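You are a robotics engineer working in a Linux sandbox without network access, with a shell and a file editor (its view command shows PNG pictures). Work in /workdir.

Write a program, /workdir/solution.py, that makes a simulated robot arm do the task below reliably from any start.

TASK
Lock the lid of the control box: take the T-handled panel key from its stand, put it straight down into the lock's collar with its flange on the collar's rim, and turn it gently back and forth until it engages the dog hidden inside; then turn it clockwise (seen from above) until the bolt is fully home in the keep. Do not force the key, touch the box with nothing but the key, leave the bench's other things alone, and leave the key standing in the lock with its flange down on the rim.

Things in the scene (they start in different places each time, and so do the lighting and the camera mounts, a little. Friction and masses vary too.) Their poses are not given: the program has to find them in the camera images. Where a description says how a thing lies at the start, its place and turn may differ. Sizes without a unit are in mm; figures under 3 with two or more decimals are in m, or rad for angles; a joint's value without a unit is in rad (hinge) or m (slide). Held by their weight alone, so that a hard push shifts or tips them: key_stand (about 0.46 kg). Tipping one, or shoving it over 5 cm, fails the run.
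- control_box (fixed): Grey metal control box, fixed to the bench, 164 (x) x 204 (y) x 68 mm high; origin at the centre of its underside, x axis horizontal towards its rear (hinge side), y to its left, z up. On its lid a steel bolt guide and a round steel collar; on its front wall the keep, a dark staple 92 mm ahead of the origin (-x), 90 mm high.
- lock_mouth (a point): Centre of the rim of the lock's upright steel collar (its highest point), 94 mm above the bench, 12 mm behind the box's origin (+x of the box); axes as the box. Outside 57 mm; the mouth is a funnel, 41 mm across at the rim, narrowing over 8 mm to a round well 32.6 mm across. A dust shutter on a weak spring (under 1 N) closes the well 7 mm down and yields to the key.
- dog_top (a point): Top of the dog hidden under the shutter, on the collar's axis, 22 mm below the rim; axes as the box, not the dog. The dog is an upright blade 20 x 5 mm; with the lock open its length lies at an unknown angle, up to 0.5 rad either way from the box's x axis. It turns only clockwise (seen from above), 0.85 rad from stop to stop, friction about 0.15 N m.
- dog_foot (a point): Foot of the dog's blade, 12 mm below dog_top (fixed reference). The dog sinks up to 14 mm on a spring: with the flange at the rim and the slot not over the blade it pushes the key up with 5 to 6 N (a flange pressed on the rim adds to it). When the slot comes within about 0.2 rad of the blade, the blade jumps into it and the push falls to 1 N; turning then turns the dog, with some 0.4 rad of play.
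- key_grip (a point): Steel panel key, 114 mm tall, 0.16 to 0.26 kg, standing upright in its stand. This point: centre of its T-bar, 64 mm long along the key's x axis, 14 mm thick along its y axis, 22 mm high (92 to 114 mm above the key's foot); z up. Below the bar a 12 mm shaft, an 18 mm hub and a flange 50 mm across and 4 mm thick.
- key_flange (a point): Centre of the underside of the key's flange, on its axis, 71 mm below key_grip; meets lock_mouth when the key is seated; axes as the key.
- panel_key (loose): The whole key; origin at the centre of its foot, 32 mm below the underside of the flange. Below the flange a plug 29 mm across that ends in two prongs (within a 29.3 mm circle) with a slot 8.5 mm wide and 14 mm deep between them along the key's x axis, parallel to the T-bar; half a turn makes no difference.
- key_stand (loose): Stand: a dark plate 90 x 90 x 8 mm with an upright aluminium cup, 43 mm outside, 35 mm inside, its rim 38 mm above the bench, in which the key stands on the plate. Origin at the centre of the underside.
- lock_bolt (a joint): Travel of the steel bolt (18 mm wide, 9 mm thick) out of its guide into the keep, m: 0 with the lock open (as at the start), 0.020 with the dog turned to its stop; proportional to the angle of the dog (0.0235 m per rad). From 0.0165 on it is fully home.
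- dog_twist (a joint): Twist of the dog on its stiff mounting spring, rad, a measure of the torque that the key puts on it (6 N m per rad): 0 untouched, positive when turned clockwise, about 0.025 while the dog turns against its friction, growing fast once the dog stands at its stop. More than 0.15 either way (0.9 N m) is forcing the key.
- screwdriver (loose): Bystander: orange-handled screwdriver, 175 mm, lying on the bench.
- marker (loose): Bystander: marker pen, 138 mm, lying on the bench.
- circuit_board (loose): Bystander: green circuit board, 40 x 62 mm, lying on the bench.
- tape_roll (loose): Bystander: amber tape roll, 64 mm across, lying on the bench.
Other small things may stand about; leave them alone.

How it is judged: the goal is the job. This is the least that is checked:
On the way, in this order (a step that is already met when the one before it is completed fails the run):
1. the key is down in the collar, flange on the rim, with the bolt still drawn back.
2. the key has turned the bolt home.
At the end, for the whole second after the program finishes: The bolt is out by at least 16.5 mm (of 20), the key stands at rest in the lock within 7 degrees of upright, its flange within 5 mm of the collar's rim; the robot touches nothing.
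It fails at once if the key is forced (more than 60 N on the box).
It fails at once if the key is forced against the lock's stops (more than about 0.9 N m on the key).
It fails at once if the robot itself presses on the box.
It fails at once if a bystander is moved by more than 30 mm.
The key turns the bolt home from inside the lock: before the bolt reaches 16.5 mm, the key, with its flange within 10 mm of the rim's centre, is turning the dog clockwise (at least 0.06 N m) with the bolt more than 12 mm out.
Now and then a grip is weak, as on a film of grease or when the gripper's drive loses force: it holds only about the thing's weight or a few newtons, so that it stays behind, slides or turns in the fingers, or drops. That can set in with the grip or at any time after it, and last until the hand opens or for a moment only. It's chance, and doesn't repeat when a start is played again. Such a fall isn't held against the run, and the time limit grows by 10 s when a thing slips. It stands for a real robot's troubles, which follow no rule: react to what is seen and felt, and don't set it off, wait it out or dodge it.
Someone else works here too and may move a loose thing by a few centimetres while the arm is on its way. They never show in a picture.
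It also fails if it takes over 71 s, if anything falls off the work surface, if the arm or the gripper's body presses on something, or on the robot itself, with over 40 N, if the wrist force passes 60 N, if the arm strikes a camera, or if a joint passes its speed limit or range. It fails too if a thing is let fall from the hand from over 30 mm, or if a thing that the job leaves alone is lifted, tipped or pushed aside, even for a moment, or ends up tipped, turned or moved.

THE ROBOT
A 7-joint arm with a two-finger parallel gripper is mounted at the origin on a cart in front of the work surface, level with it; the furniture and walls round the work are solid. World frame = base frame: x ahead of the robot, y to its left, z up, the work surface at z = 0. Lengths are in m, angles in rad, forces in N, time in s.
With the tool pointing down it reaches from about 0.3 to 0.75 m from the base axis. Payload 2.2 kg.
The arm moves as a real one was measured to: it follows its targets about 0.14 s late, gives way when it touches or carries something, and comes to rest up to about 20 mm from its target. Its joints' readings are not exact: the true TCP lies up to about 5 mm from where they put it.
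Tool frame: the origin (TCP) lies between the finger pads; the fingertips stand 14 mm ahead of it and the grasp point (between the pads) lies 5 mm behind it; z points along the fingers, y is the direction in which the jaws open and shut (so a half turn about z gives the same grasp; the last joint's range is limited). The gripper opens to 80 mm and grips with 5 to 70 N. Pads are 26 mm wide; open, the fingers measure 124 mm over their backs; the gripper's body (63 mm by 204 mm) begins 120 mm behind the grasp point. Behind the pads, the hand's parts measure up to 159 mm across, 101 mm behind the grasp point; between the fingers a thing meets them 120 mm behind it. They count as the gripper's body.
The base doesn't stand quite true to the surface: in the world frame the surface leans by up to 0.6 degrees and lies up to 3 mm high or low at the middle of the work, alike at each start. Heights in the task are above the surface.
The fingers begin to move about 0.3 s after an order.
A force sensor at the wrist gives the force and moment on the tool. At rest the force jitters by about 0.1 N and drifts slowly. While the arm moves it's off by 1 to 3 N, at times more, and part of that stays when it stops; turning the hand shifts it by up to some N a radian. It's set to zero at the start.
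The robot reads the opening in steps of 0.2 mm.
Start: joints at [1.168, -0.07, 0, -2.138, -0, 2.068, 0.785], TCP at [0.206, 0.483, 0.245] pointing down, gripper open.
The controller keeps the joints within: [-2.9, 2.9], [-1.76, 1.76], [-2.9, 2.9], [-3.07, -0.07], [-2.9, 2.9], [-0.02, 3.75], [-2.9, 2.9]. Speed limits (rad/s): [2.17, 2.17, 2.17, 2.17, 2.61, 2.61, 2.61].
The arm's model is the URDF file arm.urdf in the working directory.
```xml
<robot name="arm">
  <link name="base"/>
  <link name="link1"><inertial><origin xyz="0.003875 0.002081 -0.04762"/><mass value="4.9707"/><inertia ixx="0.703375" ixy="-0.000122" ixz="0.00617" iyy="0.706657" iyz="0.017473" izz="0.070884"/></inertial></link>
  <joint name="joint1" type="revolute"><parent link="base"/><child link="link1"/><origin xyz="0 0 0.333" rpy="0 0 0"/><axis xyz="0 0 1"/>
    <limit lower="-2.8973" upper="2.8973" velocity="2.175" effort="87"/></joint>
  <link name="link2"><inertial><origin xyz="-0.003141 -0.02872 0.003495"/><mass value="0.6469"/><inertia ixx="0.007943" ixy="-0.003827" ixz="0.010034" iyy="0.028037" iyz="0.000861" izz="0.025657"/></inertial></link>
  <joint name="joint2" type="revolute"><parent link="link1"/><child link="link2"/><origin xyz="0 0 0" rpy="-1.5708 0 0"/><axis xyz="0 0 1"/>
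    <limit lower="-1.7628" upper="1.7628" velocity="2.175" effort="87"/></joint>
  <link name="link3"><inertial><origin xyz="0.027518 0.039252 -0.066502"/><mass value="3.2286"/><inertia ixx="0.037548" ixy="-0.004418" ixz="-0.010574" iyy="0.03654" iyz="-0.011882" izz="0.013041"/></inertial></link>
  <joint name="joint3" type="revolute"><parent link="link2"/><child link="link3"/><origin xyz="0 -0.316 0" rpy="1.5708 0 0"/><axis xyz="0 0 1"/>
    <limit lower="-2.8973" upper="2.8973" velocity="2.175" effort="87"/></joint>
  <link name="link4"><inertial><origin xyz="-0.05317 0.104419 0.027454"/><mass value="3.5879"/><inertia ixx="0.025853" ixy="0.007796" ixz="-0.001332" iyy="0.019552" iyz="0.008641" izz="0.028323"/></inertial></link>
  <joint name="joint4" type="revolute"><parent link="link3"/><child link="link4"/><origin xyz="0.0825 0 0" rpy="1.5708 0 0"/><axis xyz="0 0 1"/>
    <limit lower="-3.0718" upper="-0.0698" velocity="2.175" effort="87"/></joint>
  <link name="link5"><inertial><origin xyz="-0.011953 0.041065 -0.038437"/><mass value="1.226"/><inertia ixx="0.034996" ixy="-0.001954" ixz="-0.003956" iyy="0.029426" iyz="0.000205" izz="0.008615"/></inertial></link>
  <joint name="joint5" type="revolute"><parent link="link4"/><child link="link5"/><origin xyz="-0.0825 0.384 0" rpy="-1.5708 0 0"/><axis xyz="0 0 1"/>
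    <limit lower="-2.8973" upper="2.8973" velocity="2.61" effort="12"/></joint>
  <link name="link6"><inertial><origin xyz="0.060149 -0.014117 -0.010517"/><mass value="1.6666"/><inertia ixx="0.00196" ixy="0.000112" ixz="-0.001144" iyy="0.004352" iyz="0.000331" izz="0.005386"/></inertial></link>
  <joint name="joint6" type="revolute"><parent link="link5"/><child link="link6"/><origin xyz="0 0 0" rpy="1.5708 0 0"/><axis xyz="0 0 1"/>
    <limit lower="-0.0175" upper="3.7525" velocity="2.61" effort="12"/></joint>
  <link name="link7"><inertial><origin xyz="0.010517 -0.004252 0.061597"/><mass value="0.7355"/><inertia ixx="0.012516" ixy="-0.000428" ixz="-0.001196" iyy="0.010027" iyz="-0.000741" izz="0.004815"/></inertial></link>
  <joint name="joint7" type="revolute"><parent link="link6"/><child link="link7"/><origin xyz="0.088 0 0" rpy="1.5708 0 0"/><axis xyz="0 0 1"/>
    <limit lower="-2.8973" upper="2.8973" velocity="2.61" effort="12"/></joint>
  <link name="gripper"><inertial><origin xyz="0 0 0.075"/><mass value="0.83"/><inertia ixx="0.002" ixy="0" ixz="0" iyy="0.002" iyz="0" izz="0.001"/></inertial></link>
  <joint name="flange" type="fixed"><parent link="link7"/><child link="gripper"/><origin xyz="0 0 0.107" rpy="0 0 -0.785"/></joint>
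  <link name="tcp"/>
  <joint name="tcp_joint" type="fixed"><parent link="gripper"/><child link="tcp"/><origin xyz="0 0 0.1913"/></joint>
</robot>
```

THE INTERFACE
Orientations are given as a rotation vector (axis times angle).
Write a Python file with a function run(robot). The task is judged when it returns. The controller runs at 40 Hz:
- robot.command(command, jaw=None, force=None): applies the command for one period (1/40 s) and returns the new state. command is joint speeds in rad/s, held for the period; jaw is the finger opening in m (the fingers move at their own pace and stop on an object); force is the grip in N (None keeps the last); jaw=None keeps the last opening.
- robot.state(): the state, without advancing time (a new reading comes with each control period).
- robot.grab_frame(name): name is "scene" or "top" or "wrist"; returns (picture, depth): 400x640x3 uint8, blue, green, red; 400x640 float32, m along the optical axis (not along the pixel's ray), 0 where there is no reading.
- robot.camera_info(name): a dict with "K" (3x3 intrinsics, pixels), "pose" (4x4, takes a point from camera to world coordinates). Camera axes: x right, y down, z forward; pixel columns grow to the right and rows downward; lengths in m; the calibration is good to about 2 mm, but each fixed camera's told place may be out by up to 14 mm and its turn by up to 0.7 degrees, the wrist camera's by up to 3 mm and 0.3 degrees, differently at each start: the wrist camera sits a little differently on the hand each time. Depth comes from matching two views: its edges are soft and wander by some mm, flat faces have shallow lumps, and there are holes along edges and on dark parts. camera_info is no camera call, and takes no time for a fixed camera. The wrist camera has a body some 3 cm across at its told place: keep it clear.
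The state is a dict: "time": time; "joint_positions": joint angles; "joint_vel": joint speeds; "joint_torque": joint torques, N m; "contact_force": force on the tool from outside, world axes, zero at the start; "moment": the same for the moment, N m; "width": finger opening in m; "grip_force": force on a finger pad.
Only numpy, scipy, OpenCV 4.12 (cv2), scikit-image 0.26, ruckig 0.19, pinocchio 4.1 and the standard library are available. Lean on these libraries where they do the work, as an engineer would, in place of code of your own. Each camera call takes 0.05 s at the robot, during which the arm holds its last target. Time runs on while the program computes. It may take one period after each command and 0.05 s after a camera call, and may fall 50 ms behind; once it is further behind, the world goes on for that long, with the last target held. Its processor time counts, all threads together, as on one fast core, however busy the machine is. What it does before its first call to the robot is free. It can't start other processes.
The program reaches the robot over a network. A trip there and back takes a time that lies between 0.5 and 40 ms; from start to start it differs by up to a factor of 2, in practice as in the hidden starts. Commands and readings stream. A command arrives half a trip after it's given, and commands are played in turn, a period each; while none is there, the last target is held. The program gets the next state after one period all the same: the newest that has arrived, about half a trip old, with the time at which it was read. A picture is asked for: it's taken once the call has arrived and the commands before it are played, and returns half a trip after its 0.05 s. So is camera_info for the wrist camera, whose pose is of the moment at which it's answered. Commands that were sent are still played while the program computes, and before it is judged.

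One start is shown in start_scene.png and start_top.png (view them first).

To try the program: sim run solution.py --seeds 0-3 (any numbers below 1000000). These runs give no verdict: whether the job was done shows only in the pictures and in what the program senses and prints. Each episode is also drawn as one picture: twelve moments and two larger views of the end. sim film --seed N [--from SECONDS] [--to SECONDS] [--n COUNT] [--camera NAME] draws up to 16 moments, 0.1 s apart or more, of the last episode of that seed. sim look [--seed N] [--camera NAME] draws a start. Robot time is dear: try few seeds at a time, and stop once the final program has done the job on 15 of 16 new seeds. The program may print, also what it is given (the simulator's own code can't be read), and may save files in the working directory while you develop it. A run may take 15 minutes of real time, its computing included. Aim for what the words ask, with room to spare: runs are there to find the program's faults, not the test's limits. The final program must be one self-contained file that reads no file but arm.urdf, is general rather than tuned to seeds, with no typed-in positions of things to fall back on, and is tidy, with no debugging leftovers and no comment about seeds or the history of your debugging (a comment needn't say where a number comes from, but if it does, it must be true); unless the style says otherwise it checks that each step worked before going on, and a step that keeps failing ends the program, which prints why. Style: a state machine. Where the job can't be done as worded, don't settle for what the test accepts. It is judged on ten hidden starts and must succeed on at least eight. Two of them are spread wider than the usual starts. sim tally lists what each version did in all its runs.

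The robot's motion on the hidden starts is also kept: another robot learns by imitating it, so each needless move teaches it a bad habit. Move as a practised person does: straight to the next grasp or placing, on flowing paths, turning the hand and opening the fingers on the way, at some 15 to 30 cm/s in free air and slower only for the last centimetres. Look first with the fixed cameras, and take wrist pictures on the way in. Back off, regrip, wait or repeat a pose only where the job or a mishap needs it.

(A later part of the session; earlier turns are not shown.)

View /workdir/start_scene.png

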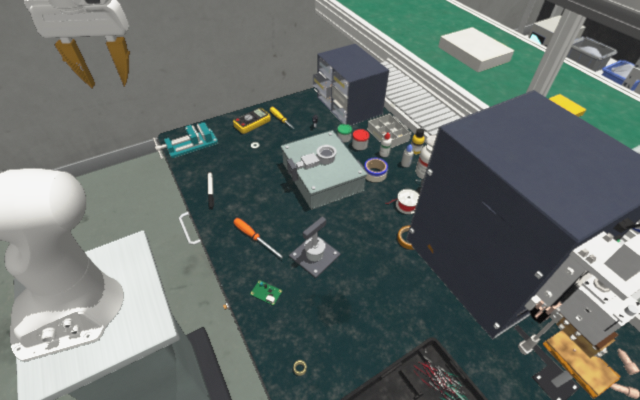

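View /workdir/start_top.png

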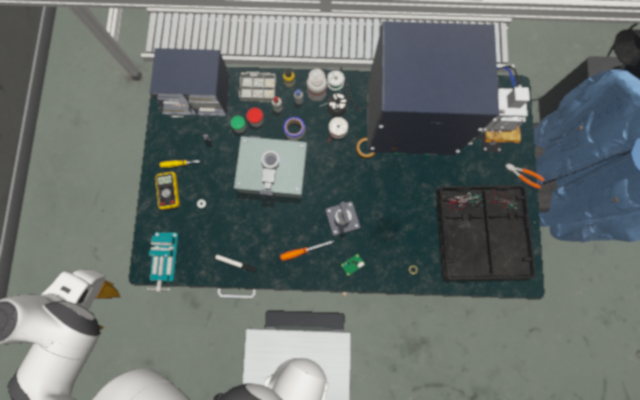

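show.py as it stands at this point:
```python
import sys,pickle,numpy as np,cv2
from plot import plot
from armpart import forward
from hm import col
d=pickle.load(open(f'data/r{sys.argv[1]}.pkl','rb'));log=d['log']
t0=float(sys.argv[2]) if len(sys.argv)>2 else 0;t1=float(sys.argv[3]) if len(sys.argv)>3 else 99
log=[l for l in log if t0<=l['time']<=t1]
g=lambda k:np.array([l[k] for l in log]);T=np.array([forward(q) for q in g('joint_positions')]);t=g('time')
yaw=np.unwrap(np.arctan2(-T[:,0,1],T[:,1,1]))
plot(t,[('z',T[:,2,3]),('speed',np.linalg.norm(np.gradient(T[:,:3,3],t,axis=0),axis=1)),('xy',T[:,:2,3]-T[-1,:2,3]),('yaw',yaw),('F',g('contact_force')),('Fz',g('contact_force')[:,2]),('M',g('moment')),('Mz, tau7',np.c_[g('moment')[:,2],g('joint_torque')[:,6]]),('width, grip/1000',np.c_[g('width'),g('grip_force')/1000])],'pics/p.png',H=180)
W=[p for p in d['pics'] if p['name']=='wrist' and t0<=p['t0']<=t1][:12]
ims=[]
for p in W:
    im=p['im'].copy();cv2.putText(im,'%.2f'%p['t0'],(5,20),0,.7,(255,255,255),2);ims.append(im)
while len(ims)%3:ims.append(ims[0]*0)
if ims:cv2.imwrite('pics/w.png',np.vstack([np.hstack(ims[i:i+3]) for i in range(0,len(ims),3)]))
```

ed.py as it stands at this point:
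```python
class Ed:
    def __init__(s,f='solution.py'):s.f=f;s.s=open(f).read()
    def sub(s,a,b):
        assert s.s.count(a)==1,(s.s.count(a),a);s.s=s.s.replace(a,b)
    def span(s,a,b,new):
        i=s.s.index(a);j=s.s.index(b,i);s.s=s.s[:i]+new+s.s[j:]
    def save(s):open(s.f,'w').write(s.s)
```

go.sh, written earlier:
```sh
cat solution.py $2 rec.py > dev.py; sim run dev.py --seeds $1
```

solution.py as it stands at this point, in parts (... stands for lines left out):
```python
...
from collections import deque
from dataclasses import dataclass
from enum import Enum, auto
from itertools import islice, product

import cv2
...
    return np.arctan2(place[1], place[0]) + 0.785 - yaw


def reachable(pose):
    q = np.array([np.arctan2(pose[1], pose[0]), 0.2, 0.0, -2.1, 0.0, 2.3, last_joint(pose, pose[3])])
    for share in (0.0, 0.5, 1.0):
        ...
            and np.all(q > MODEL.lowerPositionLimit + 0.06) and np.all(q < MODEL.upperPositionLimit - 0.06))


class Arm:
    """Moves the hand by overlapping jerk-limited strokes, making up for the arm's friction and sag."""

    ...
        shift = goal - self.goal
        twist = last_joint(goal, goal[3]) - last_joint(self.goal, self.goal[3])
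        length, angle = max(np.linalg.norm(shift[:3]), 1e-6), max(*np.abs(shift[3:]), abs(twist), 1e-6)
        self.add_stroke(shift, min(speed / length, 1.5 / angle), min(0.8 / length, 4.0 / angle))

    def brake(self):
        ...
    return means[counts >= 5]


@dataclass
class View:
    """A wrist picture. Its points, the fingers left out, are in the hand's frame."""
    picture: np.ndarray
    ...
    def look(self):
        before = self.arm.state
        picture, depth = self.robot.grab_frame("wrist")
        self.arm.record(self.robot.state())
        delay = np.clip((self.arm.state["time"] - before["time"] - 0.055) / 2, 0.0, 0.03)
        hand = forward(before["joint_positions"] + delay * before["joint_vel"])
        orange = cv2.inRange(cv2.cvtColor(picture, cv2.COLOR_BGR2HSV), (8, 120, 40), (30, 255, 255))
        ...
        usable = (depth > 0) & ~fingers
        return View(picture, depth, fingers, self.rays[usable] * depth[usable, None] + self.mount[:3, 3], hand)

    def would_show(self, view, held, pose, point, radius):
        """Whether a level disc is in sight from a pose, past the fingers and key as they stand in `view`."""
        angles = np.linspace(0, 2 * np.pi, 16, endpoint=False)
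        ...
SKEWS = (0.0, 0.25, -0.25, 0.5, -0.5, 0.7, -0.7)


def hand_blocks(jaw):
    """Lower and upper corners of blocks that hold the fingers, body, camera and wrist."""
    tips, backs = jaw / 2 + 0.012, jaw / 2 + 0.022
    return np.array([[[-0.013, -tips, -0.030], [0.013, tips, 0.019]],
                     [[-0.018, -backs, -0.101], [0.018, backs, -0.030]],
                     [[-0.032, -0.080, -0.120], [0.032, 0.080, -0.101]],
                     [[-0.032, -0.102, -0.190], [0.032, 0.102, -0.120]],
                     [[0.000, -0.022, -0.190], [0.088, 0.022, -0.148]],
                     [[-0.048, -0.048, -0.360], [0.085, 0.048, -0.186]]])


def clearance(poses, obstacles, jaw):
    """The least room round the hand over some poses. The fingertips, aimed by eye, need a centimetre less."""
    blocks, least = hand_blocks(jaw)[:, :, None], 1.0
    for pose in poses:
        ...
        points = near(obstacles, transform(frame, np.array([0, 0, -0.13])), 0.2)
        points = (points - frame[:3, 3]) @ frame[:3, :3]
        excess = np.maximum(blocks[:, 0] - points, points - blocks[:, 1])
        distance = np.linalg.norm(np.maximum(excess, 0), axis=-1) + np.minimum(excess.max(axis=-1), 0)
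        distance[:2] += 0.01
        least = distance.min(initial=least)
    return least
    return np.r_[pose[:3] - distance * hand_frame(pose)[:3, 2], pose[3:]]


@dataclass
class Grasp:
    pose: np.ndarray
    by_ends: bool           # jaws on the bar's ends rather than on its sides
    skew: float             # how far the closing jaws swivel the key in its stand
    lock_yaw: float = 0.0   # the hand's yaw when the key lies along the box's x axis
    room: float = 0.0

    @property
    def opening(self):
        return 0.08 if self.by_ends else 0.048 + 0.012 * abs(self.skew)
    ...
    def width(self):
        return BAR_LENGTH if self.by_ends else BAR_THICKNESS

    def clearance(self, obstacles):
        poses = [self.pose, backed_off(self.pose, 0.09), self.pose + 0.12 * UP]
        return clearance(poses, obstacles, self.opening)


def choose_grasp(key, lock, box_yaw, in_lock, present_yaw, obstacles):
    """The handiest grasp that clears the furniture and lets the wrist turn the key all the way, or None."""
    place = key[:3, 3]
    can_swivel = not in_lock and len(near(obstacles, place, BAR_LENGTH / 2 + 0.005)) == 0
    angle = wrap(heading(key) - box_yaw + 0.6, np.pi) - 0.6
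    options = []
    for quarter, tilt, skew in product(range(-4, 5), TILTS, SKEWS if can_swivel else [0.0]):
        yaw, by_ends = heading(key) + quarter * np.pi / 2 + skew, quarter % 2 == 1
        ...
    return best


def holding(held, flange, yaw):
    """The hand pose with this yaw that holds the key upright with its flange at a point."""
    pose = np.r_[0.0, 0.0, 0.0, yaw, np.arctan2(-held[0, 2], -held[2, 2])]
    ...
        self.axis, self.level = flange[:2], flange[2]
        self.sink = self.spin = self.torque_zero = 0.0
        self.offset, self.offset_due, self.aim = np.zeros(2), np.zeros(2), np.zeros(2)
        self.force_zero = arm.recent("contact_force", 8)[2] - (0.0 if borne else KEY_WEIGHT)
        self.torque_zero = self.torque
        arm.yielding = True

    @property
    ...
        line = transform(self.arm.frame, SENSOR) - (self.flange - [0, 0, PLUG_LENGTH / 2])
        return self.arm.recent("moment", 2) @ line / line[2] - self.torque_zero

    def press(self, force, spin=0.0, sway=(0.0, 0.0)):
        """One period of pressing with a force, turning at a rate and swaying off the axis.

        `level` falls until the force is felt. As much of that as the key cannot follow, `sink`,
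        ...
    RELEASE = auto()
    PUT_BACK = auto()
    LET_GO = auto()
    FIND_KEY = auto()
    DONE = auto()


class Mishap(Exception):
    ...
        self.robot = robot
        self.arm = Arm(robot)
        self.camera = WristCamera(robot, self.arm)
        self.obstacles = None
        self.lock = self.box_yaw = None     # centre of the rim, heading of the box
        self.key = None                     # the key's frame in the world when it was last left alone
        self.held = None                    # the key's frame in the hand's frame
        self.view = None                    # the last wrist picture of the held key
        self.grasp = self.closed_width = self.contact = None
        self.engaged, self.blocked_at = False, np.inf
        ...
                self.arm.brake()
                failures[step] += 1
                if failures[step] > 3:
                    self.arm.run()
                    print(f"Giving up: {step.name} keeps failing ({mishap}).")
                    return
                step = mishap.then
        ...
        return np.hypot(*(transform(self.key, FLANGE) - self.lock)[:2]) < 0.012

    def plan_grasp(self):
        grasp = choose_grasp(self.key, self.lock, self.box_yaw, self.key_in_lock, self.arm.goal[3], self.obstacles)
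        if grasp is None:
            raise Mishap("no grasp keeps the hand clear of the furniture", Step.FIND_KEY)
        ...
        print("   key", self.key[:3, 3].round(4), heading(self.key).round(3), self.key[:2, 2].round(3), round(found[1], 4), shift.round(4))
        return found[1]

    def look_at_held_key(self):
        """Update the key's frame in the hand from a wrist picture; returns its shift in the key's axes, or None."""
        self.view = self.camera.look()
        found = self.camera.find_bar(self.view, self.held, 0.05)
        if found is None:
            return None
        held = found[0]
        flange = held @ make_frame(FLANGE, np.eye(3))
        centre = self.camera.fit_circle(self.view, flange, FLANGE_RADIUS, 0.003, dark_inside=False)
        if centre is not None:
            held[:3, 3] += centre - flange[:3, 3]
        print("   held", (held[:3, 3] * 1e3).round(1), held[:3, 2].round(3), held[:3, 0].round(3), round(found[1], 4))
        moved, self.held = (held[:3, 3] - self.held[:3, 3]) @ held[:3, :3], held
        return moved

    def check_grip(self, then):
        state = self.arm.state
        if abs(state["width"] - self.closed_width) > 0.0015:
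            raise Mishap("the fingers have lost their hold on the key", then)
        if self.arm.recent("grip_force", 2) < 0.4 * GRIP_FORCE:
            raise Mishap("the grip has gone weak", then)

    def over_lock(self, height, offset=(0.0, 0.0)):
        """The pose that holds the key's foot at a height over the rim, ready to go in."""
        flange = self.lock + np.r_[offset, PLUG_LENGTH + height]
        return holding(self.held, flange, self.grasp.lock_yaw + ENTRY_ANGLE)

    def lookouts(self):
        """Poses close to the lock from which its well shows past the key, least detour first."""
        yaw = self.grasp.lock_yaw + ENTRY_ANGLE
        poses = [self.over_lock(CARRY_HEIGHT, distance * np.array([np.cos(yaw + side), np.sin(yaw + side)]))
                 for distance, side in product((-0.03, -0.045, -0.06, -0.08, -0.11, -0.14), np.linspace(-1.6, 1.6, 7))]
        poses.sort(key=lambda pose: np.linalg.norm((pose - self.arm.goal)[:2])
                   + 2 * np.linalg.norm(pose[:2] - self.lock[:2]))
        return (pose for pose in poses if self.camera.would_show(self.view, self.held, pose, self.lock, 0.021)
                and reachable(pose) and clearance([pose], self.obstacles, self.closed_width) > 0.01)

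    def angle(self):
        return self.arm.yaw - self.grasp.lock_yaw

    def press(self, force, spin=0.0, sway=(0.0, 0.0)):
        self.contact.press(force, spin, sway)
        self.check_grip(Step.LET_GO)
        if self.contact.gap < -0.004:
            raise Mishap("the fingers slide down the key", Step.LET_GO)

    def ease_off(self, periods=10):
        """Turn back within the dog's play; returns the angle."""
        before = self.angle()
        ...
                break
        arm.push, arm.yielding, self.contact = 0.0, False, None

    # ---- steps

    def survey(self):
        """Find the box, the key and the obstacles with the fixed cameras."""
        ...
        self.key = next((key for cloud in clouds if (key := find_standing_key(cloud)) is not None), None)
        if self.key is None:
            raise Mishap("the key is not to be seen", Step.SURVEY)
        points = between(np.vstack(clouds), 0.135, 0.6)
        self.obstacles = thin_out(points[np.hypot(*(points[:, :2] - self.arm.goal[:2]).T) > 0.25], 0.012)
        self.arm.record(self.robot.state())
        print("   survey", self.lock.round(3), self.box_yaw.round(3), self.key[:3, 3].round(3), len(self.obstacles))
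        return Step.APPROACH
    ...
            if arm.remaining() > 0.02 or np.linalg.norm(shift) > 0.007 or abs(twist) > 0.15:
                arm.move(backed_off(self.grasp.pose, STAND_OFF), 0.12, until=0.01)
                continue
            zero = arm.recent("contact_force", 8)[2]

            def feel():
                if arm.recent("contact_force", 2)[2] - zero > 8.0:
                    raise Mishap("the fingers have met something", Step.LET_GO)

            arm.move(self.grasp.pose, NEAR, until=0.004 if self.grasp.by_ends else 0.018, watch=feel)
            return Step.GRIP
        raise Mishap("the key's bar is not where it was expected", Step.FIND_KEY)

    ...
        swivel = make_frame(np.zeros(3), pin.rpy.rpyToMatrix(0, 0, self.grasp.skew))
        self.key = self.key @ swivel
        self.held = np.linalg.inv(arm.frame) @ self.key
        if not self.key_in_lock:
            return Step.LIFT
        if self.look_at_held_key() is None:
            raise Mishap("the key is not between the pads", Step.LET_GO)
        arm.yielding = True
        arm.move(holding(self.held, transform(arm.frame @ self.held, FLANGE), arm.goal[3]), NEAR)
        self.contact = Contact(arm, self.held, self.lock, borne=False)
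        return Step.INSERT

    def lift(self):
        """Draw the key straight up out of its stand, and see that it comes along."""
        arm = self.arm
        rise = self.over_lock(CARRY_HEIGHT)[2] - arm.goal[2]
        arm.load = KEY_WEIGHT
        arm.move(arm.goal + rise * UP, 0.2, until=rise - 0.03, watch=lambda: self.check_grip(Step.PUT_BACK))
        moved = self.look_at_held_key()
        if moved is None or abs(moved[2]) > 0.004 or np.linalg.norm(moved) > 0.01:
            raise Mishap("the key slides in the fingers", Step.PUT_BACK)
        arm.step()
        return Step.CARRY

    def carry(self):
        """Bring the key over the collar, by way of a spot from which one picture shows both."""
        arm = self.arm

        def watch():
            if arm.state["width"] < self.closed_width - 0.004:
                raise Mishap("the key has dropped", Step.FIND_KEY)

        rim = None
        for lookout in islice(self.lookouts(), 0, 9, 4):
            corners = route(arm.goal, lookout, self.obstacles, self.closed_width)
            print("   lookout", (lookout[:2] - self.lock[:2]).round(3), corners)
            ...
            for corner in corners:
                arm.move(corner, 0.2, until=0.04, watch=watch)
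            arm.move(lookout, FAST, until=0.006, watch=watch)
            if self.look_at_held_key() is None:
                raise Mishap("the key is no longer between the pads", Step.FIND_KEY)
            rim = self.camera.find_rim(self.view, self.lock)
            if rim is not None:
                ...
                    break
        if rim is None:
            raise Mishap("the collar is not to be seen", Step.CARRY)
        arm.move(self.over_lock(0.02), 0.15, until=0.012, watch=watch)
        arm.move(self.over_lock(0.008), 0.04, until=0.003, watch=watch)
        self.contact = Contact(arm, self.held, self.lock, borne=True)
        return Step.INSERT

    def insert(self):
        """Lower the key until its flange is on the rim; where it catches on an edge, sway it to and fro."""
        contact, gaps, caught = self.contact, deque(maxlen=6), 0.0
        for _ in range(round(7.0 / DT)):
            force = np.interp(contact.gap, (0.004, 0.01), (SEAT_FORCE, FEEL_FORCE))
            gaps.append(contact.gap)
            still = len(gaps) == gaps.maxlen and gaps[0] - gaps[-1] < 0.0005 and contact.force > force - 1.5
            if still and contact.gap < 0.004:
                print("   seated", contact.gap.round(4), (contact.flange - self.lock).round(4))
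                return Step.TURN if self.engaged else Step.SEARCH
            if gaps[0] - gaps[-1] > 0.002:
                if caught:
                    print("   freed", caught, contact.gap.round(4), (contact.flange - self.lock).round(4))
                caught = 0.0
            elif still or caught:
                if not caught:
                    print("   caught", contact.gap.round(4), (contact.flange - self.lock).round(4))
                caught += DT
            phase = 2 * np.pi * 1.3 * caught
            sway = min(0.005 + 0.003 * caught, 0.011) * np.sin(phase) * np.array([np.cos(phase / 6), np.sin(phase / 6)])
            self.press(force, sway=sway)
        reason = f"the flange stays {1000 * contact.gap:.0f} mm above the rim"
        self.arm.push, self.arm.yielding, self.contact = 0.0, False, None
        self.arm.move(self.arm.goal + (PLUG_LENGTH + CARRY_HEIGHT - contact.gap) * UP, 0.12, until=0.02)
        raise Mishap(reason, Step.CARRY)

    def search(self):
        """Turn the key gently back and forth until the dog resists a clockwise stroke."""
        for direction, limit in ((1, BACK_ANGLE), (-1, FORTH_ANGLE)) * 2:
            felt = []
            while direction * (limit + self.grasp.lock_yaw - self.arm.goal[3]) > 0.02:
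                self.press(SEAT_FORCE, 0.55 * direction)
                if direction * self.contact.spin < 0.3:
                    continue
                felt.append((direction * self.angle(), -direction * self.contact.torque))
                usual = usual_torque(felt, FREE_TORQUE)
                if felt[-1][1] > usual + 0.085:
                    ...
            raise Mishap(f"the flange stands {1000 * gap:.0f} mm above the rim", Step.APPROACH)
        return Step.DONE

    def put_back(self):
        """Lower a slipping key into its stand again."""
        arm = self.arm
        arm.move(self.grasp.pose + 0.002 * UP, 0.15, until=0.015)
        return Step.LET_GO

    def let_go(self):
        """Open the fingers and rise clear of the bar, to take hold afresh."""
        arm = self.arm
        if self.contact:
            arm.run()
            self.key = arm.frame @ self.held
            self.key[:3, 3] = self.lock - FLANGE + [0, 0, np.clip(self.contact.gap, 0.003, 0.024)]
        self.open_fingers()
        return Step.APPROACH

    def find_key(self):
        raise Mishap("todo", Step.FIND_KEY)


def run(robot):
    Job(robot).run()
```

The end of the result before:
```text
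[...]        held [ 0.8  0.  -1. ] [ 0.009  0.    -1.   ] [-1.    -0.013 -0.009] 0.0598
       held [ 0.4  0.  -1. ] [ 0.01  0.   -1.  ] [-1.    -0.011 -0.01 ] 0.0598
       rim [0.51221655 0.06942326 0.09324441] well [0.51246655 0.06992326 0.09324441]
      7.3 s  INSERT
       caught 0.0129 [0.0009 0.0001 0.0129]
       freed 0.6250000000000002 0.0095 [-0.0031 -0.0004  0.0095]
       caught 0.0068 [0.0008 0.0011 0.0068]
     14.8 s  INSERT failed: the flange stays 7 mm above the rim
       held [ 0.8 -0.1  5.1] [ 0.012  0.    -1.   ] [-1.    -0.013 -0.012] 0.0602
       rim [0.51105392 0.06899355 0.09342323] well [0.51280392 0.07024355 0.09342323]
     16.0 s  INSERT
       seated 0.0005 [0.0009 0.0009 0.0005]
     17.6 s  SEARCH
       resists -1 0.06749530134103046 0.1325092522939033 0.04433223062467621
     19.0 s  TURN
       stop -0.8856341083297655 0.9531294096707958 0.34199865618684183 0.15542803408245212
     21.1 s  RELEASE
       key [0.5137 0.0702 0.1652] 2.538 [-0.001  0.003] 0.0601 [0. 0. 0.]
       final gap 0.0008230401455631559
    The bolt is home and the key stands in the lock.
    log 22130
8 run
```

```bash
cd /workdir; python3 show.py 33001 6.5 15; cp pics/p.png pics/p0.png; python3 show.py 22130 6 11;  python3 - <<'E'
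import cv2,numpy as np
a,b=cv2.imread('pics/p0.png'),cv2.imread('pics/p.png');r=lambda i:np.vstack([i[0:180],i[900:1260],i[1440:]])
cv2.imwrite('pics/p.png',np.vstack([r(a),r(b)]))
E
ls pics | grep _9.png
```

View /workdir/pics/p.png

```text
film_38_9.png
```

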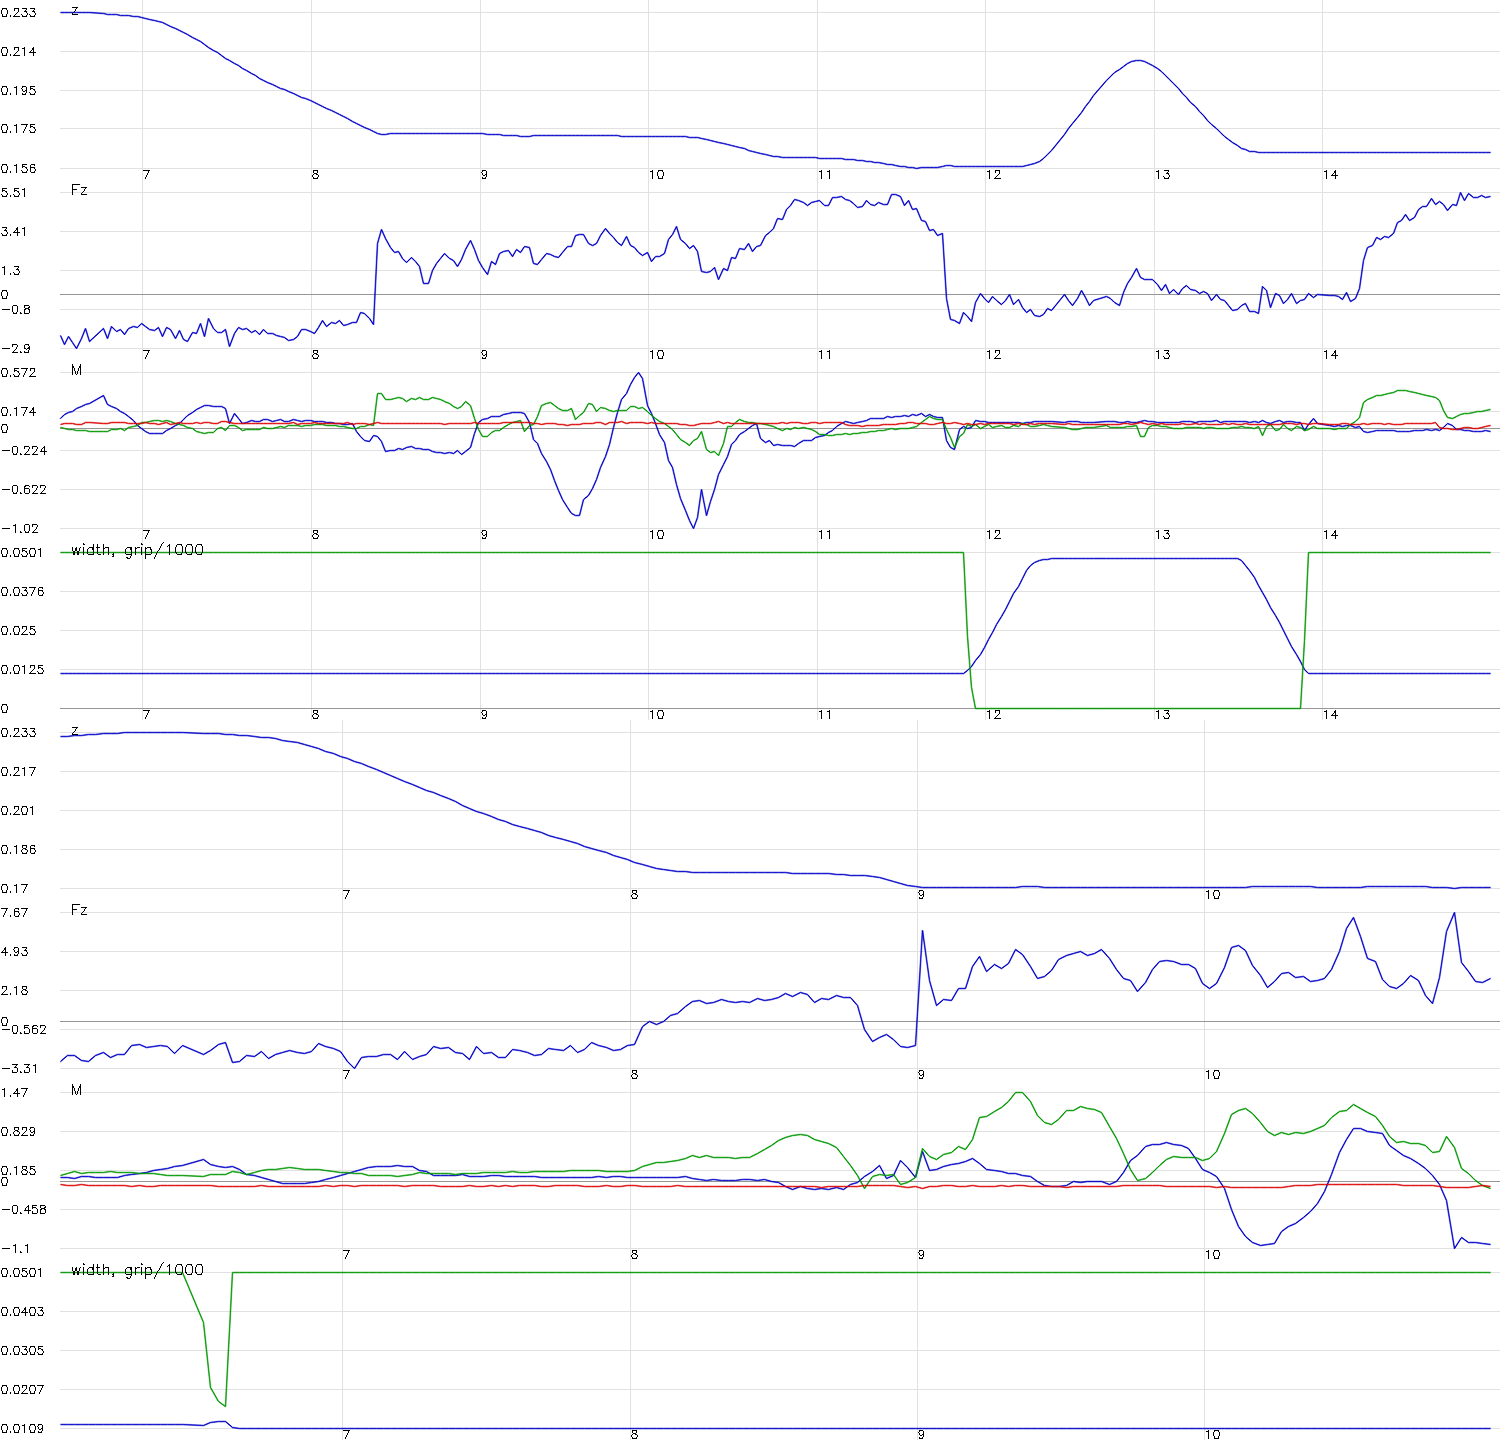

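```bash
cd /workdir; cp solution.py v1.py; python3 - <<'E'
from ed import Ed
e=Ed()
# --- kinematics
e.span("def reachable(pose):","class Arm:",'''def attains(q, pose):
    return (np.abs(forward(q) - hand_frame(pose)).max() < 0.003 and q[3] < -0.7
            and np.all(q > MODEL.lowerPositionLimit + 0.06) and np.all(q < MODEL.upperPositionLimit - 0.06))


def reachable(pose, wrist_roll=1.1):
    q = np.array([np.arctan2(pose[1], pose[0]), 0.2, 0.0, -2.1, 0.0, 2.3, last_joint(pose, pose[3])])
    for tilt in np.linspace(0.0, pose[4], 2 + int(abs(pose[4]) / 0.2)):
        q = inverse(np.r_[pose[:4], tilt], q, 3)
    return attains(q, pose) and abs(q[4]) < wrist_roll


''')
e.sub("        self.add_stroke(shift, min(speed / length, 1.5 / angle),","        rate = 1.5 if max(abs(goal[4]), abs(self.goal[4])) < 0.5 else 0.9\n        self.add_stroke(shift, min(speed / length, rate / angle),")
# --- seeing
e.sub("@dataclass\nclass View:",'''def solid_distance(excess):
    """Signed distance to a block, given by how much a point exceeds it along each axis."""
    return np.linalg.norm(np.maximum(excess, 0), axis=-1) + np.minimum(excess.max(axis=-1), 0)


def key_distance(points):
    """Signed distance to the key of points in its frame."""
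    distance = solid_distance(np.abs(points) - [0.029, 0.004, 0.008]) - 0.003
    radial = np.hypot(points[..., 0], points[..., 1])
    for radius, top, bottom in ((0.006, -0.011, -0.067), (0.025, -0.067, -0.071), (0.0145, -0.071, -0.103)):
        axial = np.abs(points[..., 2] - (top + bottom) / 2) - (top - bottom) / 2
        distance = np.minimum(distance, solid_distance(np.stack([radial - radius, axial], axis=-1)))
    return distance


def fit_key(points, frame):
    """Fit the key's shape to points that show it from the side; returns (share of them on it, frame)."""
    points = points[::1 + len(points) // 400]
    probes = np.r_[np.zeros((1, 3)), 1e-4 * np.eye(3)][:, None]
    for scale in np.geomspace(0.02, 0.0015, 16):
        local = transform(np.linalg.inv(frame), points)
        distance, *probed = key_distance(local + probes)
        normals = (probed - distance).T / 1e-4
        slopes = np.c_[normals, np.cross(local, normals)]
        weighted = slopes.T / (1 + (distance / scale) ** 2) ** 2
        change = np.linalg.solve(weighted @ slopes + np.diag([1, 1, 1, 0.002, 0.002, 0.002]), weighted @ distance)
        frame = frame @ pin.exp6(change).homogeneous
    return np.mean(np.abs(distance) < 0.002), frame


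def find_lying_key(points, earlier):
    """The frame of a key among those points that stand out from what was there earlier, or None."""
    known = cKDTree(earlier).query(points, distance_upper_bound=0.014)[0] < np.inf
    fits = []
    for group in clusters(points[~known], 0.004):
        if len(group) > 400 and 0.05 < np.linalg.norm(np.ptp(group, axis=0)) < 0.2:
            for yaw in np.arange(8) * np.pi / 4:
                axes = pin.rpy.rpyToMatrix(np.pi / 2 + 0.23, 0.0, yaw)
                fits.append(fit_key(group, make_frame(group.mean(axis=0) + 0.04 * axes[:, 2] - [0, 0, 0.008], axes)))
    share, frame = max(fits, key=lambda fit: fit[0], default=(0.0, None))
    print("   lying", share, frame)
    return frame if share > 0.6 else None


@dataclass
class View:''')
e.sub("        distance = np.linalg.norm(np.maximum(excess, 0), axis=-1) + np.minimum(excess.max(axis=-1), 0)\n        distance[:2]","        distance = solid_distance(excess)\n        distance[:2]")
e.sub("    def would_show(",'''    def solid_points(self, view):
        """A picture's points in the hand's frame without the smear along edges in depth."""
        depth = np.where(view.depth > 0, view.depth, cv2.medianBlur(view.depth, 3))
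        smooth = cv2.morphologyEx(depth, cv2.MORPH_GRADIENT, np.ones((3, 3))) < 0.013 * depth
        usable = smooth & ~view.fingers
        return self.rays[usable] * depth[usable, None] + self.mount[:3, 3]

    def would_show(''')
# --- planning
e.sub("    room: float = 0.0\n","    room: float = 0.0\n    lying: bool = False     # good only for standing a fallen key in the lock\n")
e.sub("def holding(held",'''def follow(q, poses, obstacles):
    """The joint angles after straight moves through the poses, or None if the arm cannot make them freely."""
    for start, end in zip(poses, poses[1:]):
        for pose in np.linspace(start, end, 3 + int(np.abs((end - start) * [5, 5, 5, 1, 1]).max() / 0.12)):
            before, q = q, inverse(pose, q, 3)
            if not attains(q, pose) or np.abs(q - before).max() > 0.3:
                return None
            wrist = DATA.oMi[6].translation.copy()
            if (min(np.hypot(*pose[:2]), np.hypot(*wrist[:2])) < 0.27 or clearance([pose], obstacles, 0.08) < 0.012
                    or np.linalg.norm(obstacles - wrist, axis=1).min() < 0.12):
                return None
    return q


def choose_lying_grasp(key, lock, box_yaw, arm, clutter, obstacles):
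    """A grasp on the ends of a lying key's bar, leaning so that the hand can then hold it upright, or None."""
    towards_foot = np.arctan2(-key[1, 2], -key[0, 2])
    yaw = towards_foot + wrap(heading(key) + np.pi / 2 - towards_foot, np.pi)
    yaw += 2 * np.pi * np.round(last_joint(key[:3, 3], yaw) / (2 * np.pi))
    for tilt, rise in product((-0.8, -0.62, -0.45), (0.016, 0.02)):
        pose = np.r_[key[:3, 3] + [0, 0, rise], yaw, tilt]
        if clearance([pose, backed_off(pose, 0.04)], clutter, 0.08, finger_gap=True) < 0.01:
            continue
        held = np.linalg.inv(hand_frame(pose)) @ key
        lifted = np.r_[pose[:2], lock[2] + CARRY_HEIGHT - FOOT[2], pose[3:]]
        q = follow(arm.q_ref, [arm.goal, backed_off(pose, 0.12), pose, lifted], obstacles)
        if q is None:
            continue
        for turn in sorted(np.arange(-3.6, 3.7, 0.3), key=abs):
            poses = [holding(held, lock + [0, 0, height], yaw + turn) for height in (PLUG_LENGTH + CARRY_HEIGHT, 0)]
            if follow(q, [lifted, *poses, backed_off(poses[1], 0.08)], obstacles) is not None:
                return Grasp(pose, True, 0.0, yaw + turn - ENTRY_ANGLE, lying=True)
    return None


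def holding(held''')
e.sub("def choose_lying_grasp(key, lock, box_yaw, arm,","def choose_lying_grasp(key, lock, arm,")
e.sub(", 0.08, finger_gap=True) < 0.01",", 0.08) < 0.011")
e.span("def hand_blocks(","def clearance(",'''def hand_blocks(jaw):
    """Lower and upper corners of blocks that hold the fingers, the body, the camera and the wrist."""
    pad, tip, back = jaw / 2, jaw / 2 + 0.012, jaw / 2 + 0.022
    return np.array([[[-0.013, pad, -0.030], [0.013, tip, 0.019]],
                     [[-0.013, -tip, -0.030], [0.013, -pad, 0.019]],
                     [[-0.016, -back, -0.101], [0.016, back, -0.030]],
                     [[-0.032, -0.080, -0.120], [0.032, 0.080, -0.101]],
                     [[-0.032, -0.102, -0.190], [0.032, 0.102, -0.120]],
                     [[0.000, -0.022, -0.190], [0.088, 0.022, -0.148]],
                     [[-0.048, -0.048, -0.360], [0.085, 0.048, -0.186]]])


''')
e.sub("distance[:2] += 0.01","distance[:3] += 0.01")
e.sub("The fingertips, aimed","The fingers, aimed")
e.sub("def choose_grasp(key, lock, box_yaw, in_lock, present_yaw, obstacles):","def choose_grasp(key, lock, box_yaw, in_lock, part_turned, present_yaw, obstacles):")
e.sub("    angle = wrap(heading(key) - box_yaw + 0.6, np.pi) - 0.6\n","    middle = -0.6 if part_turned else 0.3\n    angle = middle + wrap(heading(key) - box_yaw - middle, np.pi)\n")
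# --- job
e.sub("    FIND_KEY = auto()\n","    FIND_KEY = auto()\n    PICK_UP = auto()\n")
e.sub("        self.obstacles = None\n","        self.obstacles = None               # points on the tall things\n        self.scenery = None                 # points on everything but the key, as first seen\n")
e.sub("self.box_yaw, self.key_in_lock, self.arm.goal[3], self.obstacles)","self.box_yaw, self.key_in_lock, self.engaged,\n                             self.arm.goal[3], self.obstacles)")
e.sub("                    self.arm.run()\n                    print(f\"Giving","                    self.withdraw()\n                    print(f\"Giving")
e.span("    def look_at_held_key(self)","    def over_lock(",'''    def look_at_held_key(self):
        """Update the key's frame in the hand from a wrist picture; returns its shift in the key's axes, or None."""
        self.view = view = self.camera.look()
        if self.grasp.lying:
            points = self.camera.solid_points(view)
            points = points[np.linalg.norm(points - self.held[:3, 3], axis=1) < 0.115]
            points = points[key_distance(transform(np.linalg.inv(self.held), points)) < 0.02]
            share, held = fit_key(points, self.held) if len(points) > 200 else (0.0, None)
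            print("   share", share, len(points))
            if share < 0.6:
                return None
        else:
            found = (self.camera.find_bar(view, self.held, 0.05)
                     or self.camera.find_bar(view, self.held @ make_frame([0, 0, -0.02], np.eye(3)), 0.05))
            if found is None:
                return None
            held = found[0]
            flange = held @ make_frame(FLANGE, np.eye(3))
            centre = self.camera.fit_circle(view, flange, FLANGE_RADIUS, 0.003, dark_inside=False)
            if centre is not None:
                held[:3, 3] += centre - flange[:3, 3]
        print("   held", (held[:3, 3] * 1e3).round(1), held[:3, 2].round(3), held[:3, 0].round(3))
        moved, self.held = (held[:3, 3] - self.held[:3, 3]) @ held[:3, :3], held
        return moved

    def watch_for_drop(self):
        self.grip_dipped |= self.arm.state["grip_force"] < 0.8 * GRIP_FORCE
        if self.arm.state["width"] < self.closed_width - 0.005:
            raise Mishap("the key has slipped out of the fingers", Step.FIND_KEY)

    def watch_for_touch(self, zero, then):
        if self.arm.recent("contact_force", 2)[2] - zero > 8.0:
            raise Mishap("the fingers have met something", then)

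''')
e.sub("        self.view = None  ","        self.grip_dipped = False            # whether the grip has been weak since the key was last seen\n        self.view = None  ")
e.sub("        self.view = view = self.camera.look()\n","        view = self.view = self.camera.look()\n        self.grip_dipped = False\n")
e.sub("                and reachable(pose) and","                and reachable(pose, wrist_roll=3.0) and")
e.span("    def press(self, force, spin=0.0, sway=(0.0, 0.0)):\n        self.contact","    def ease_off",'''    def press(self, force, spin=0.0, sway=(0.0, 0.0)):
        """One period of contact. A failing grip is renewed once the key is deep enough to stand by itself."""
        arm = self.arm
        self.contact.press(force, spin, sway)
        self.watch_for_drop()
        if self.contact.gap < -0.004:
            raise Mishap("the fingers slide down the key", Step.LET_GO)
        if self.contact.gap < 0.015 and (abs(arm.state["width"] - self.closed_width) > 0.0025
                                         or arm.recent("grip_force", 8) < 0.3 * GRIP_FORCE):
            raise Mishap("the grip has gone weak", Step.LET_GO)

''')
e.sub("    # ---- steps\n",'''    def withdraw(self):
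        """Come to rest; a key that is down in the lock is left there."""
        if self.contact:
            self.open_fingers()
            self.arm.start(backed_off(self.arm.goal, 0.06), 0.15)
        self.arm.run()

    # ---- steps
''')
e.sub("        self.arm.record(self.robot.state())\n        print(\"   survey\"","""        self.scenery = np.vstack(clouds)
        on_key = (np.hypot(*(self.scenery - self.key[:3, 3])[:, :2].T) < 0.05) & (self.scenery[:, 2] > 0.045)
        self.scenery = self.scenery[~on_key & (self.scenery[:, 2] < 0.16)]
        self.arm.record(self.robot.state())
        print("   survey\"""")
e.span("            zero = arm.recent(\"contact_force\", 8)[2]\n\n            def feel","            return Step.GRIP",'''            watch = partial(self.watch_for_touch, arm.recent("contact_force", 8)[2], Step.APPROACH)
            arm.move(self.grasp.pose, NEAR, until=0.004 if self.grasp.by_ends else 0.018, watch=watch)
''')
e.sub("from itertools import","from functools import partial\nfrom itertools import")
e.sub("        if not self.key_in_lock:\n            return Step.LIFT","        if self.grasp.lying or not self.key_in_lock:\n            return Step.LIFT")
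e.span("    def lift(self)","        for lookout in islice",'''    def lift(self):
        """Draw the key straight up, and see that it comes along."""
        arm = self.arm
        rise = self.over_lock(CARRY_HEIGHT)[2] - arm.goal[2]
        arm.load = KEY_WEIGHT
        arm.move(arm.goal + rise * UP, 0.2, until=rise - (0.07 if self.grasp.lying else 0.03), watch=self.watch_for_drop)
        moved = self.look_at_held_key()
        if (moved is None or abs(moved[2]) > 0.004 or np.linalg.norm(moved) > 0.01
                or arm.state["grip_force"] < 0.5 * GRIP_FORCE):
            raise Mishap("the key slides in the fingers", Step.PUT_BACK)
        arm.step()
        return Step.CARRY

    def carry(self):
        """Bring the key over the collar, by way of a spot from which one picture shows both."""
        arm, watch = self.arm, self.watch_for_drop
        rim = None
''')
e.sub('''            if self.look_at_held_key() is None:
                raise Mishap("the key is no longer between the pads", Step.FIND_KEY)
''','''            self.look_at_held_key()
''')
e.sub('''until=0.012, watch=watch)
        arm.move(self.over_lock(0.008)''','''until=0.012, watch=watch)
        if self.grip_dipped:
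            self.look_at_held_key()
        arm.move(self.over_lock(0.008)''')
e.span("    def insert(self)","    def search(self)",'''    def insert(self):
        """Lower the key until its flange is on the rim; where it catches on the well's lip, sway it to and fro."""
        arm, contact, gaps, caught = self.arm, self.contact, deque(maxlen=6), 0
        for _ in range(round(6.0 / DT)):
            force = np.interp(contact.gap, (0.003, 0.009), (SEAT_FORCE, FEEL_FORCE))
            gaps.append(contact.gap)
            still = len(gaps) == gaps.maxlen and gaps[0] - gaps[-1] < 0.0005 and contact.force > force - 1.5
            if still and contact.gap < 0.0035:
                print("   seated", contact.gap.round(4), (contact.flange - self.lock).round(4))
                return Step.LET_GO if self.grasp.lying else Step.TURN if self.engaged else Step.SEARCH
            if gaps[0] - gaps[-1] > 0.002:
                if caught:
                    print("   freed", caught * DT, contact.gap.round(4), (contact.flange - self.lock).round(4))
                caught = 0
            elif still or caught:
                if caught % 40 == 0:
                    print("   caught", contact.gap.round(4), (contact.flange - self.lock).round(4))
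                    moved = self.look_at_held_key()
                    if moved is not None and abs(moved[2]) > 0.0015:
                        contact.slide(moved[2])
                        gaps.clear()
                        caught = 0
                        continue
                caught += 1
            phase = 2 * np.pi * 1.3 * caught * DT
            reach = min(0.007 + 0.002 * caught * DT, 0.011) * np.sin(phase)
            self.press(force, sway=reach * np.array([np.cos(phase / 5), np.sin(phase / 5)]))
        reason = f"the flange stays {1000 * contact.gap:.0f} mm above the rim"
        if contact.gap < 0.015:
            raise Mishap(reason, Step.LET_GO)
        arm.push, arm.yielding, self.contact = 0.0, False, None
        arm.move(arm.goal + (PLUG_LENGTH + CARRY_HEIGHT - contact.gap) * UP, 0.12, until=0.02)
        raise Mishap(reason, Step.CARRY)

''')
e.sub("    def press(self, force, spin=0.0, sway=(0.0, 0.0)):\n        \"\"\"One period of pressing",'''    def slide(self, distance):
        """Take note that the key has slid up in the fingers (or down, if negative)."""
        self.held = self.held @ make_frame([0, 0, distance], np.eye(3))
        self.level += distance

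    def press(self, force, spin=0.0, sway=(0.0, 0.0)):
        """One period of pressing''')
e.span("    def put_back(self)","def run(robot)",'''    def put_back(self):
        """Lower a slipping key to where it was taken from."""
        arm = self.arm
        arm.run(watch=self.watch_for_drop)
        self.look_at_held_key()
        fall = (arm.frame @ self.held)[2, 3] - self.key[2, 3]
        arm.move(arm.goal - fall * UP, 0.1, until=0.005, watch=self.watch_for_drop)
        return Step.LET_GO

    def let_go(self):
        """Open the fingers, to take hold afresh."""
        arm, contact = self.arm, self.contact
        arm.run()
        if contact:
            position = self.lock - FLANGE + [0, 0, np.clip(contact.gap, 0.003, 0.015)]
            self.key = make_frame(position, pin.rpy.rpyToMatrix(0, 0, heading(arm.frame @ self.held)))
        self.open_fingers()
        if not self.grasp.lying:
            return Step.APPROACH
        arm.move(backed_off(arm.goal, 0.07), 0.15, until=0.01)
        if contact is None:
            return Step.FIND_KEY
        arm.move(np.r_[self.lock[:2], self.key[2, 3] + 0.09, arm.goal[3], 0.0], 0.15, until=0.01)
        return Step.APPROACH

    def find_key(self):
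        """Look for a key that is not where it was thought to be: in the stand, in the lock, or lying about."""
        arm = self.arm
        arm.jaw, arm.load, arm.push, arm.yielding, self.contact = 0.06, 0.0, 0.0, False, None
        arm.move(arm.goal + max(0.03, 0.2 - arm.goal[2]) * UP, 0.15)
        arm.wait(0.4)
        below, ahead = arm.goal.copy(), np.array([np.cos(arm.goal[3]), np.sin(arm.goal[3])])
        for shift in (None, -0.05, 0.1, -0.2):
            if shift is not None:
                pose = np.r_[below[:2] + shift * ahead, 0.3, below[3], 0.0]
                while clearance([pose], self.obstacles, arm.jaw) < CLEARANCE or np.hypot(*pose[:2]) > 0.68:
                    pose[:2] *= 0.96
                if not reachable(pose) or np.hypot(*pose[:2]) < 0.3:
                    continue
                arm.move(pose, FAST)
                arm.wait(0.2)
            view = self.camera.look()
            for place in (np.r_[self.stand, BAR_IN_STAND], self.lock - FLANGE + [0, 0, 0.008]):
                found = self.camera.find_bar(view, np.linalg.inv(view.hand) @ make_frame(place, np.eye(3)), 0.07)
                if found and found[1] > BAR_LENGTH - 0.02:
                    self.key = view.hand @ found[0]
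                    return Step.APPROACH
            points = near(between(transform(view.hand, self.camera.solid_points(view)), -0.02, 0.15), below, 0.3)
            plane = fit_plane(between(points, -0.02, 0.02)[::9], (0.006, 0.003))
            points = points[points[:, 2] - points[:, :2] @ plane[:2] - plane[2] > 0.005]
            key = find_lying_key(points, self.scenery)
            if key is not None:
                self.key = key
                self.clutter = thin_out(points[key_distance(transform(np.linalg.inv(key), points)) > 0.005], 0.005)
                return Step.PICK_UP
        raise Mishap("the key is not to be seen", Step.FIND_KEY)

    def pick_up(self):
        """Bring the open fingers round the ends of a lying key's bar."""
        arm = self.arm
        grasp = choose_lying_grasp(self.key, self.lock, arm, self.clutter, self.obstacles)
        print("   grasp", grasp)
        if grasp is None:
            raise Mishap("the key lies where the hand cannot take it and stand it up", Step.PICK_UP)
        self.grasp, arm.jaw = grasp, grasp.opening
        arm.move(backed_off(grasp.pose, 0.12), FAST, until=0.02)
        arm.move(backed_off(grasp.pose, 0.03), 0.15, until=0.008)
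        watch = partial(self.watch_for_touch, arm.recent("contact_force", 8)[2], Step.FIND_KEY)
        arm.move(grasp.pose, 0.04, watch=watch)
        return Step.GRIP


''')
e.sub("        self.lock = self.box_yaw = None ","        self.clutter = None                 # points on the things round a fallen key\n        self.stand = None\n        self.lock = self.box_yaw = None ")
e.sub("        points = between(np.vstack(clouds), 0.135, 0.6)\n","        self.stand = self.key[:2, 3]\n        points = between(np.vstack(clouds), 0.135, 0.6)\n")
e.save()
E
cat > drop.py <<'E'

# fault injection for development: open the jaws for a moment during the first carry
class _Drop:
    def __init__(s,r):s.r=r;s.t=None;s.n=0
    def __getattr__(s,k):return getattr(s.r,k)
    def command(s,c,jaw=None,force=None):
        st=s.r.state()
        if s.t is None and st['grip_force']>30:s.t=st['time']
        if s.t is not None and st['time']>s.t+DROP_AT and s.n<3:s.n+=1;jaw=.02
        st=dict(s.r.command(c,jaw=jaw,force=force));return st
DROP_AT=0.95
_run0=run
def run(robot):_run0(_Drop(robot))
E
cat > flt.sh <<'E'
grep -v "circle\|survey\|drawn\|SURVEY\|printed" out.txt | sed 's/np.float64//g' | cut -c1-190
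E
sh go.sh 1,12 drop.py > out.txt; sh flt.sh
```

```text
seed 1: ran (9.22 s, 0.25 s of it while the program computed)
  peaks (forces smoothed over 0.04 s; joint_speed as a share of its limit): {'wrist_N': 3.02, 'joint_speed': 0.36}
      0.2 s  APPROACH
       grasp Grasp(pose=array([ 0.47782369, -0.31398834,  0.111     ,  0.31916591,  0.        ]), by_ends=False, skew=0.0, lock_yaw=(0.5162470195405937), room=(1.0), lying=False)
       key [ 0.4862 -0.3188  0.1104] -2.827 [0.001 0.   ] 0.0595 [0. 0. 0.]
       key [ 0.4858 -0.319   0.1104] -2.839 [0.002 0.001] 0.0603 [0. 0. 0.]
      4.4 s  GRIP
      5.2 s  LIFT
       held [ 0.4 -0.2 -1.4] [ 0.004  0.    -1.   ] [-1.    -0.006 -0.004]
      5.6 s  CARRY
       lookout [ 0.007 -0.045] []
      6.7 s  CARRY failed: the key has slipped out of the fingers
      6.7 s  FIND_KEY
       lying 0.98 [[-0.99905684 -0.01970793 -0.03869157  0.50241669]
     [-0.04207586  0.21926618  0.97475739 -0.05224328]
     [-0.01072669  0.97546601 -0.21988861  0.00641484]
     [ 0.          0.          0.          1.        ]]
      7.7 s  PICK_UP
       grasp None
      7.7 s  PICK_UP failed: the key lies where the hand cannot take it and stand it up
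      7.7 s  PICK_UP
       grasp None
      7.7 s  PICK_UP failed: the key lies where the hand cannot take it and stand it up
      7.7 s  PICK_UP
       grasp None
      7.7 s  PICK_UP failed: the key lies where the hand cannot take it and stand it up
      7.7 s  PICK_UP
       grasp None
      7.7 s  PICK_UP failed: the key lies where the hand cannot take it and stand it up
    Giving up: PICK_UP keeps failing (the key lies where the hand cannot take it and stand it up).
    log 99105
seed 12: ran (8.56 s, 0.27 s of it while the program computed)
  peaks (forces smoothed over 0.04 s; joint_speed as a share of its limit): {'wrist_N': 3.4, 'joint_speed': 0.43}
      0.2 s  APPROACH
       grasp Grasp(pose=array([ 0.48225799, -0.10734409,  0.111     ,  1.46321888,  0.        ]), by_ends=False, skew=0.0, lock_yaw=(2.7572157505604844), room=(1.0), lying=False)
       key [ 0.4822 -0.1034  0.1134] 1.436 [0.002 0.011] 0.0602 [0. 0. 0.]
       key [ 0.4824 -0.1032  0.1133] 1.448 [0.001 0.01 ] 0.0602 [0. 0. 0.]
      3.8 s  GRIP
      4.5 s  LIFT
       held [ 0.2 -0.4 -0.5] [ 0.015 -0.001 -1.   ] [1.    0.002 0.015]
      5.0 s  CARRY
       lookout [ 0.012 -0.043] []
      6.0 s  CARRY failed: the key has slipped out of the fingers
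      6.0 s  FIND_KEY
       lying 0.8731884057971014 [[ 0.11781447 -0.13455852  0.9838769   0.62360844]
     [ 0.90742155 -0.38786295 -0.16170484 -0.00567766]
     [ 0.40336817  0.91184227  0.07640543  0.03936793]
     [ 0.          0.          0.          1.        ]]
      7.0 s  PICK_UP
       grasp None
      7.0 s  PICK_UP failed: the key lies where the hand cannot take it and stand it up
      7.0 s  PICK_UP
       grasp None
      7.0 s  PICK_UP failed: the key lies where the hand cannot take it and stand it up
      7.0 s  PICK_UP
       grasp None
      7.0 s  PICK_UP failed: the key lies where the hand cannot take it and stand it up
      7.0 s  PICK_UP
       grasp None
      7.0 s  PICK_UP failed: the key lies where the hand cannot take it and stand it up
    Giving up: PICK_UP keeps failing (the key lies where the hand cannot take it and stand it up).
    log 10052
2 run
```

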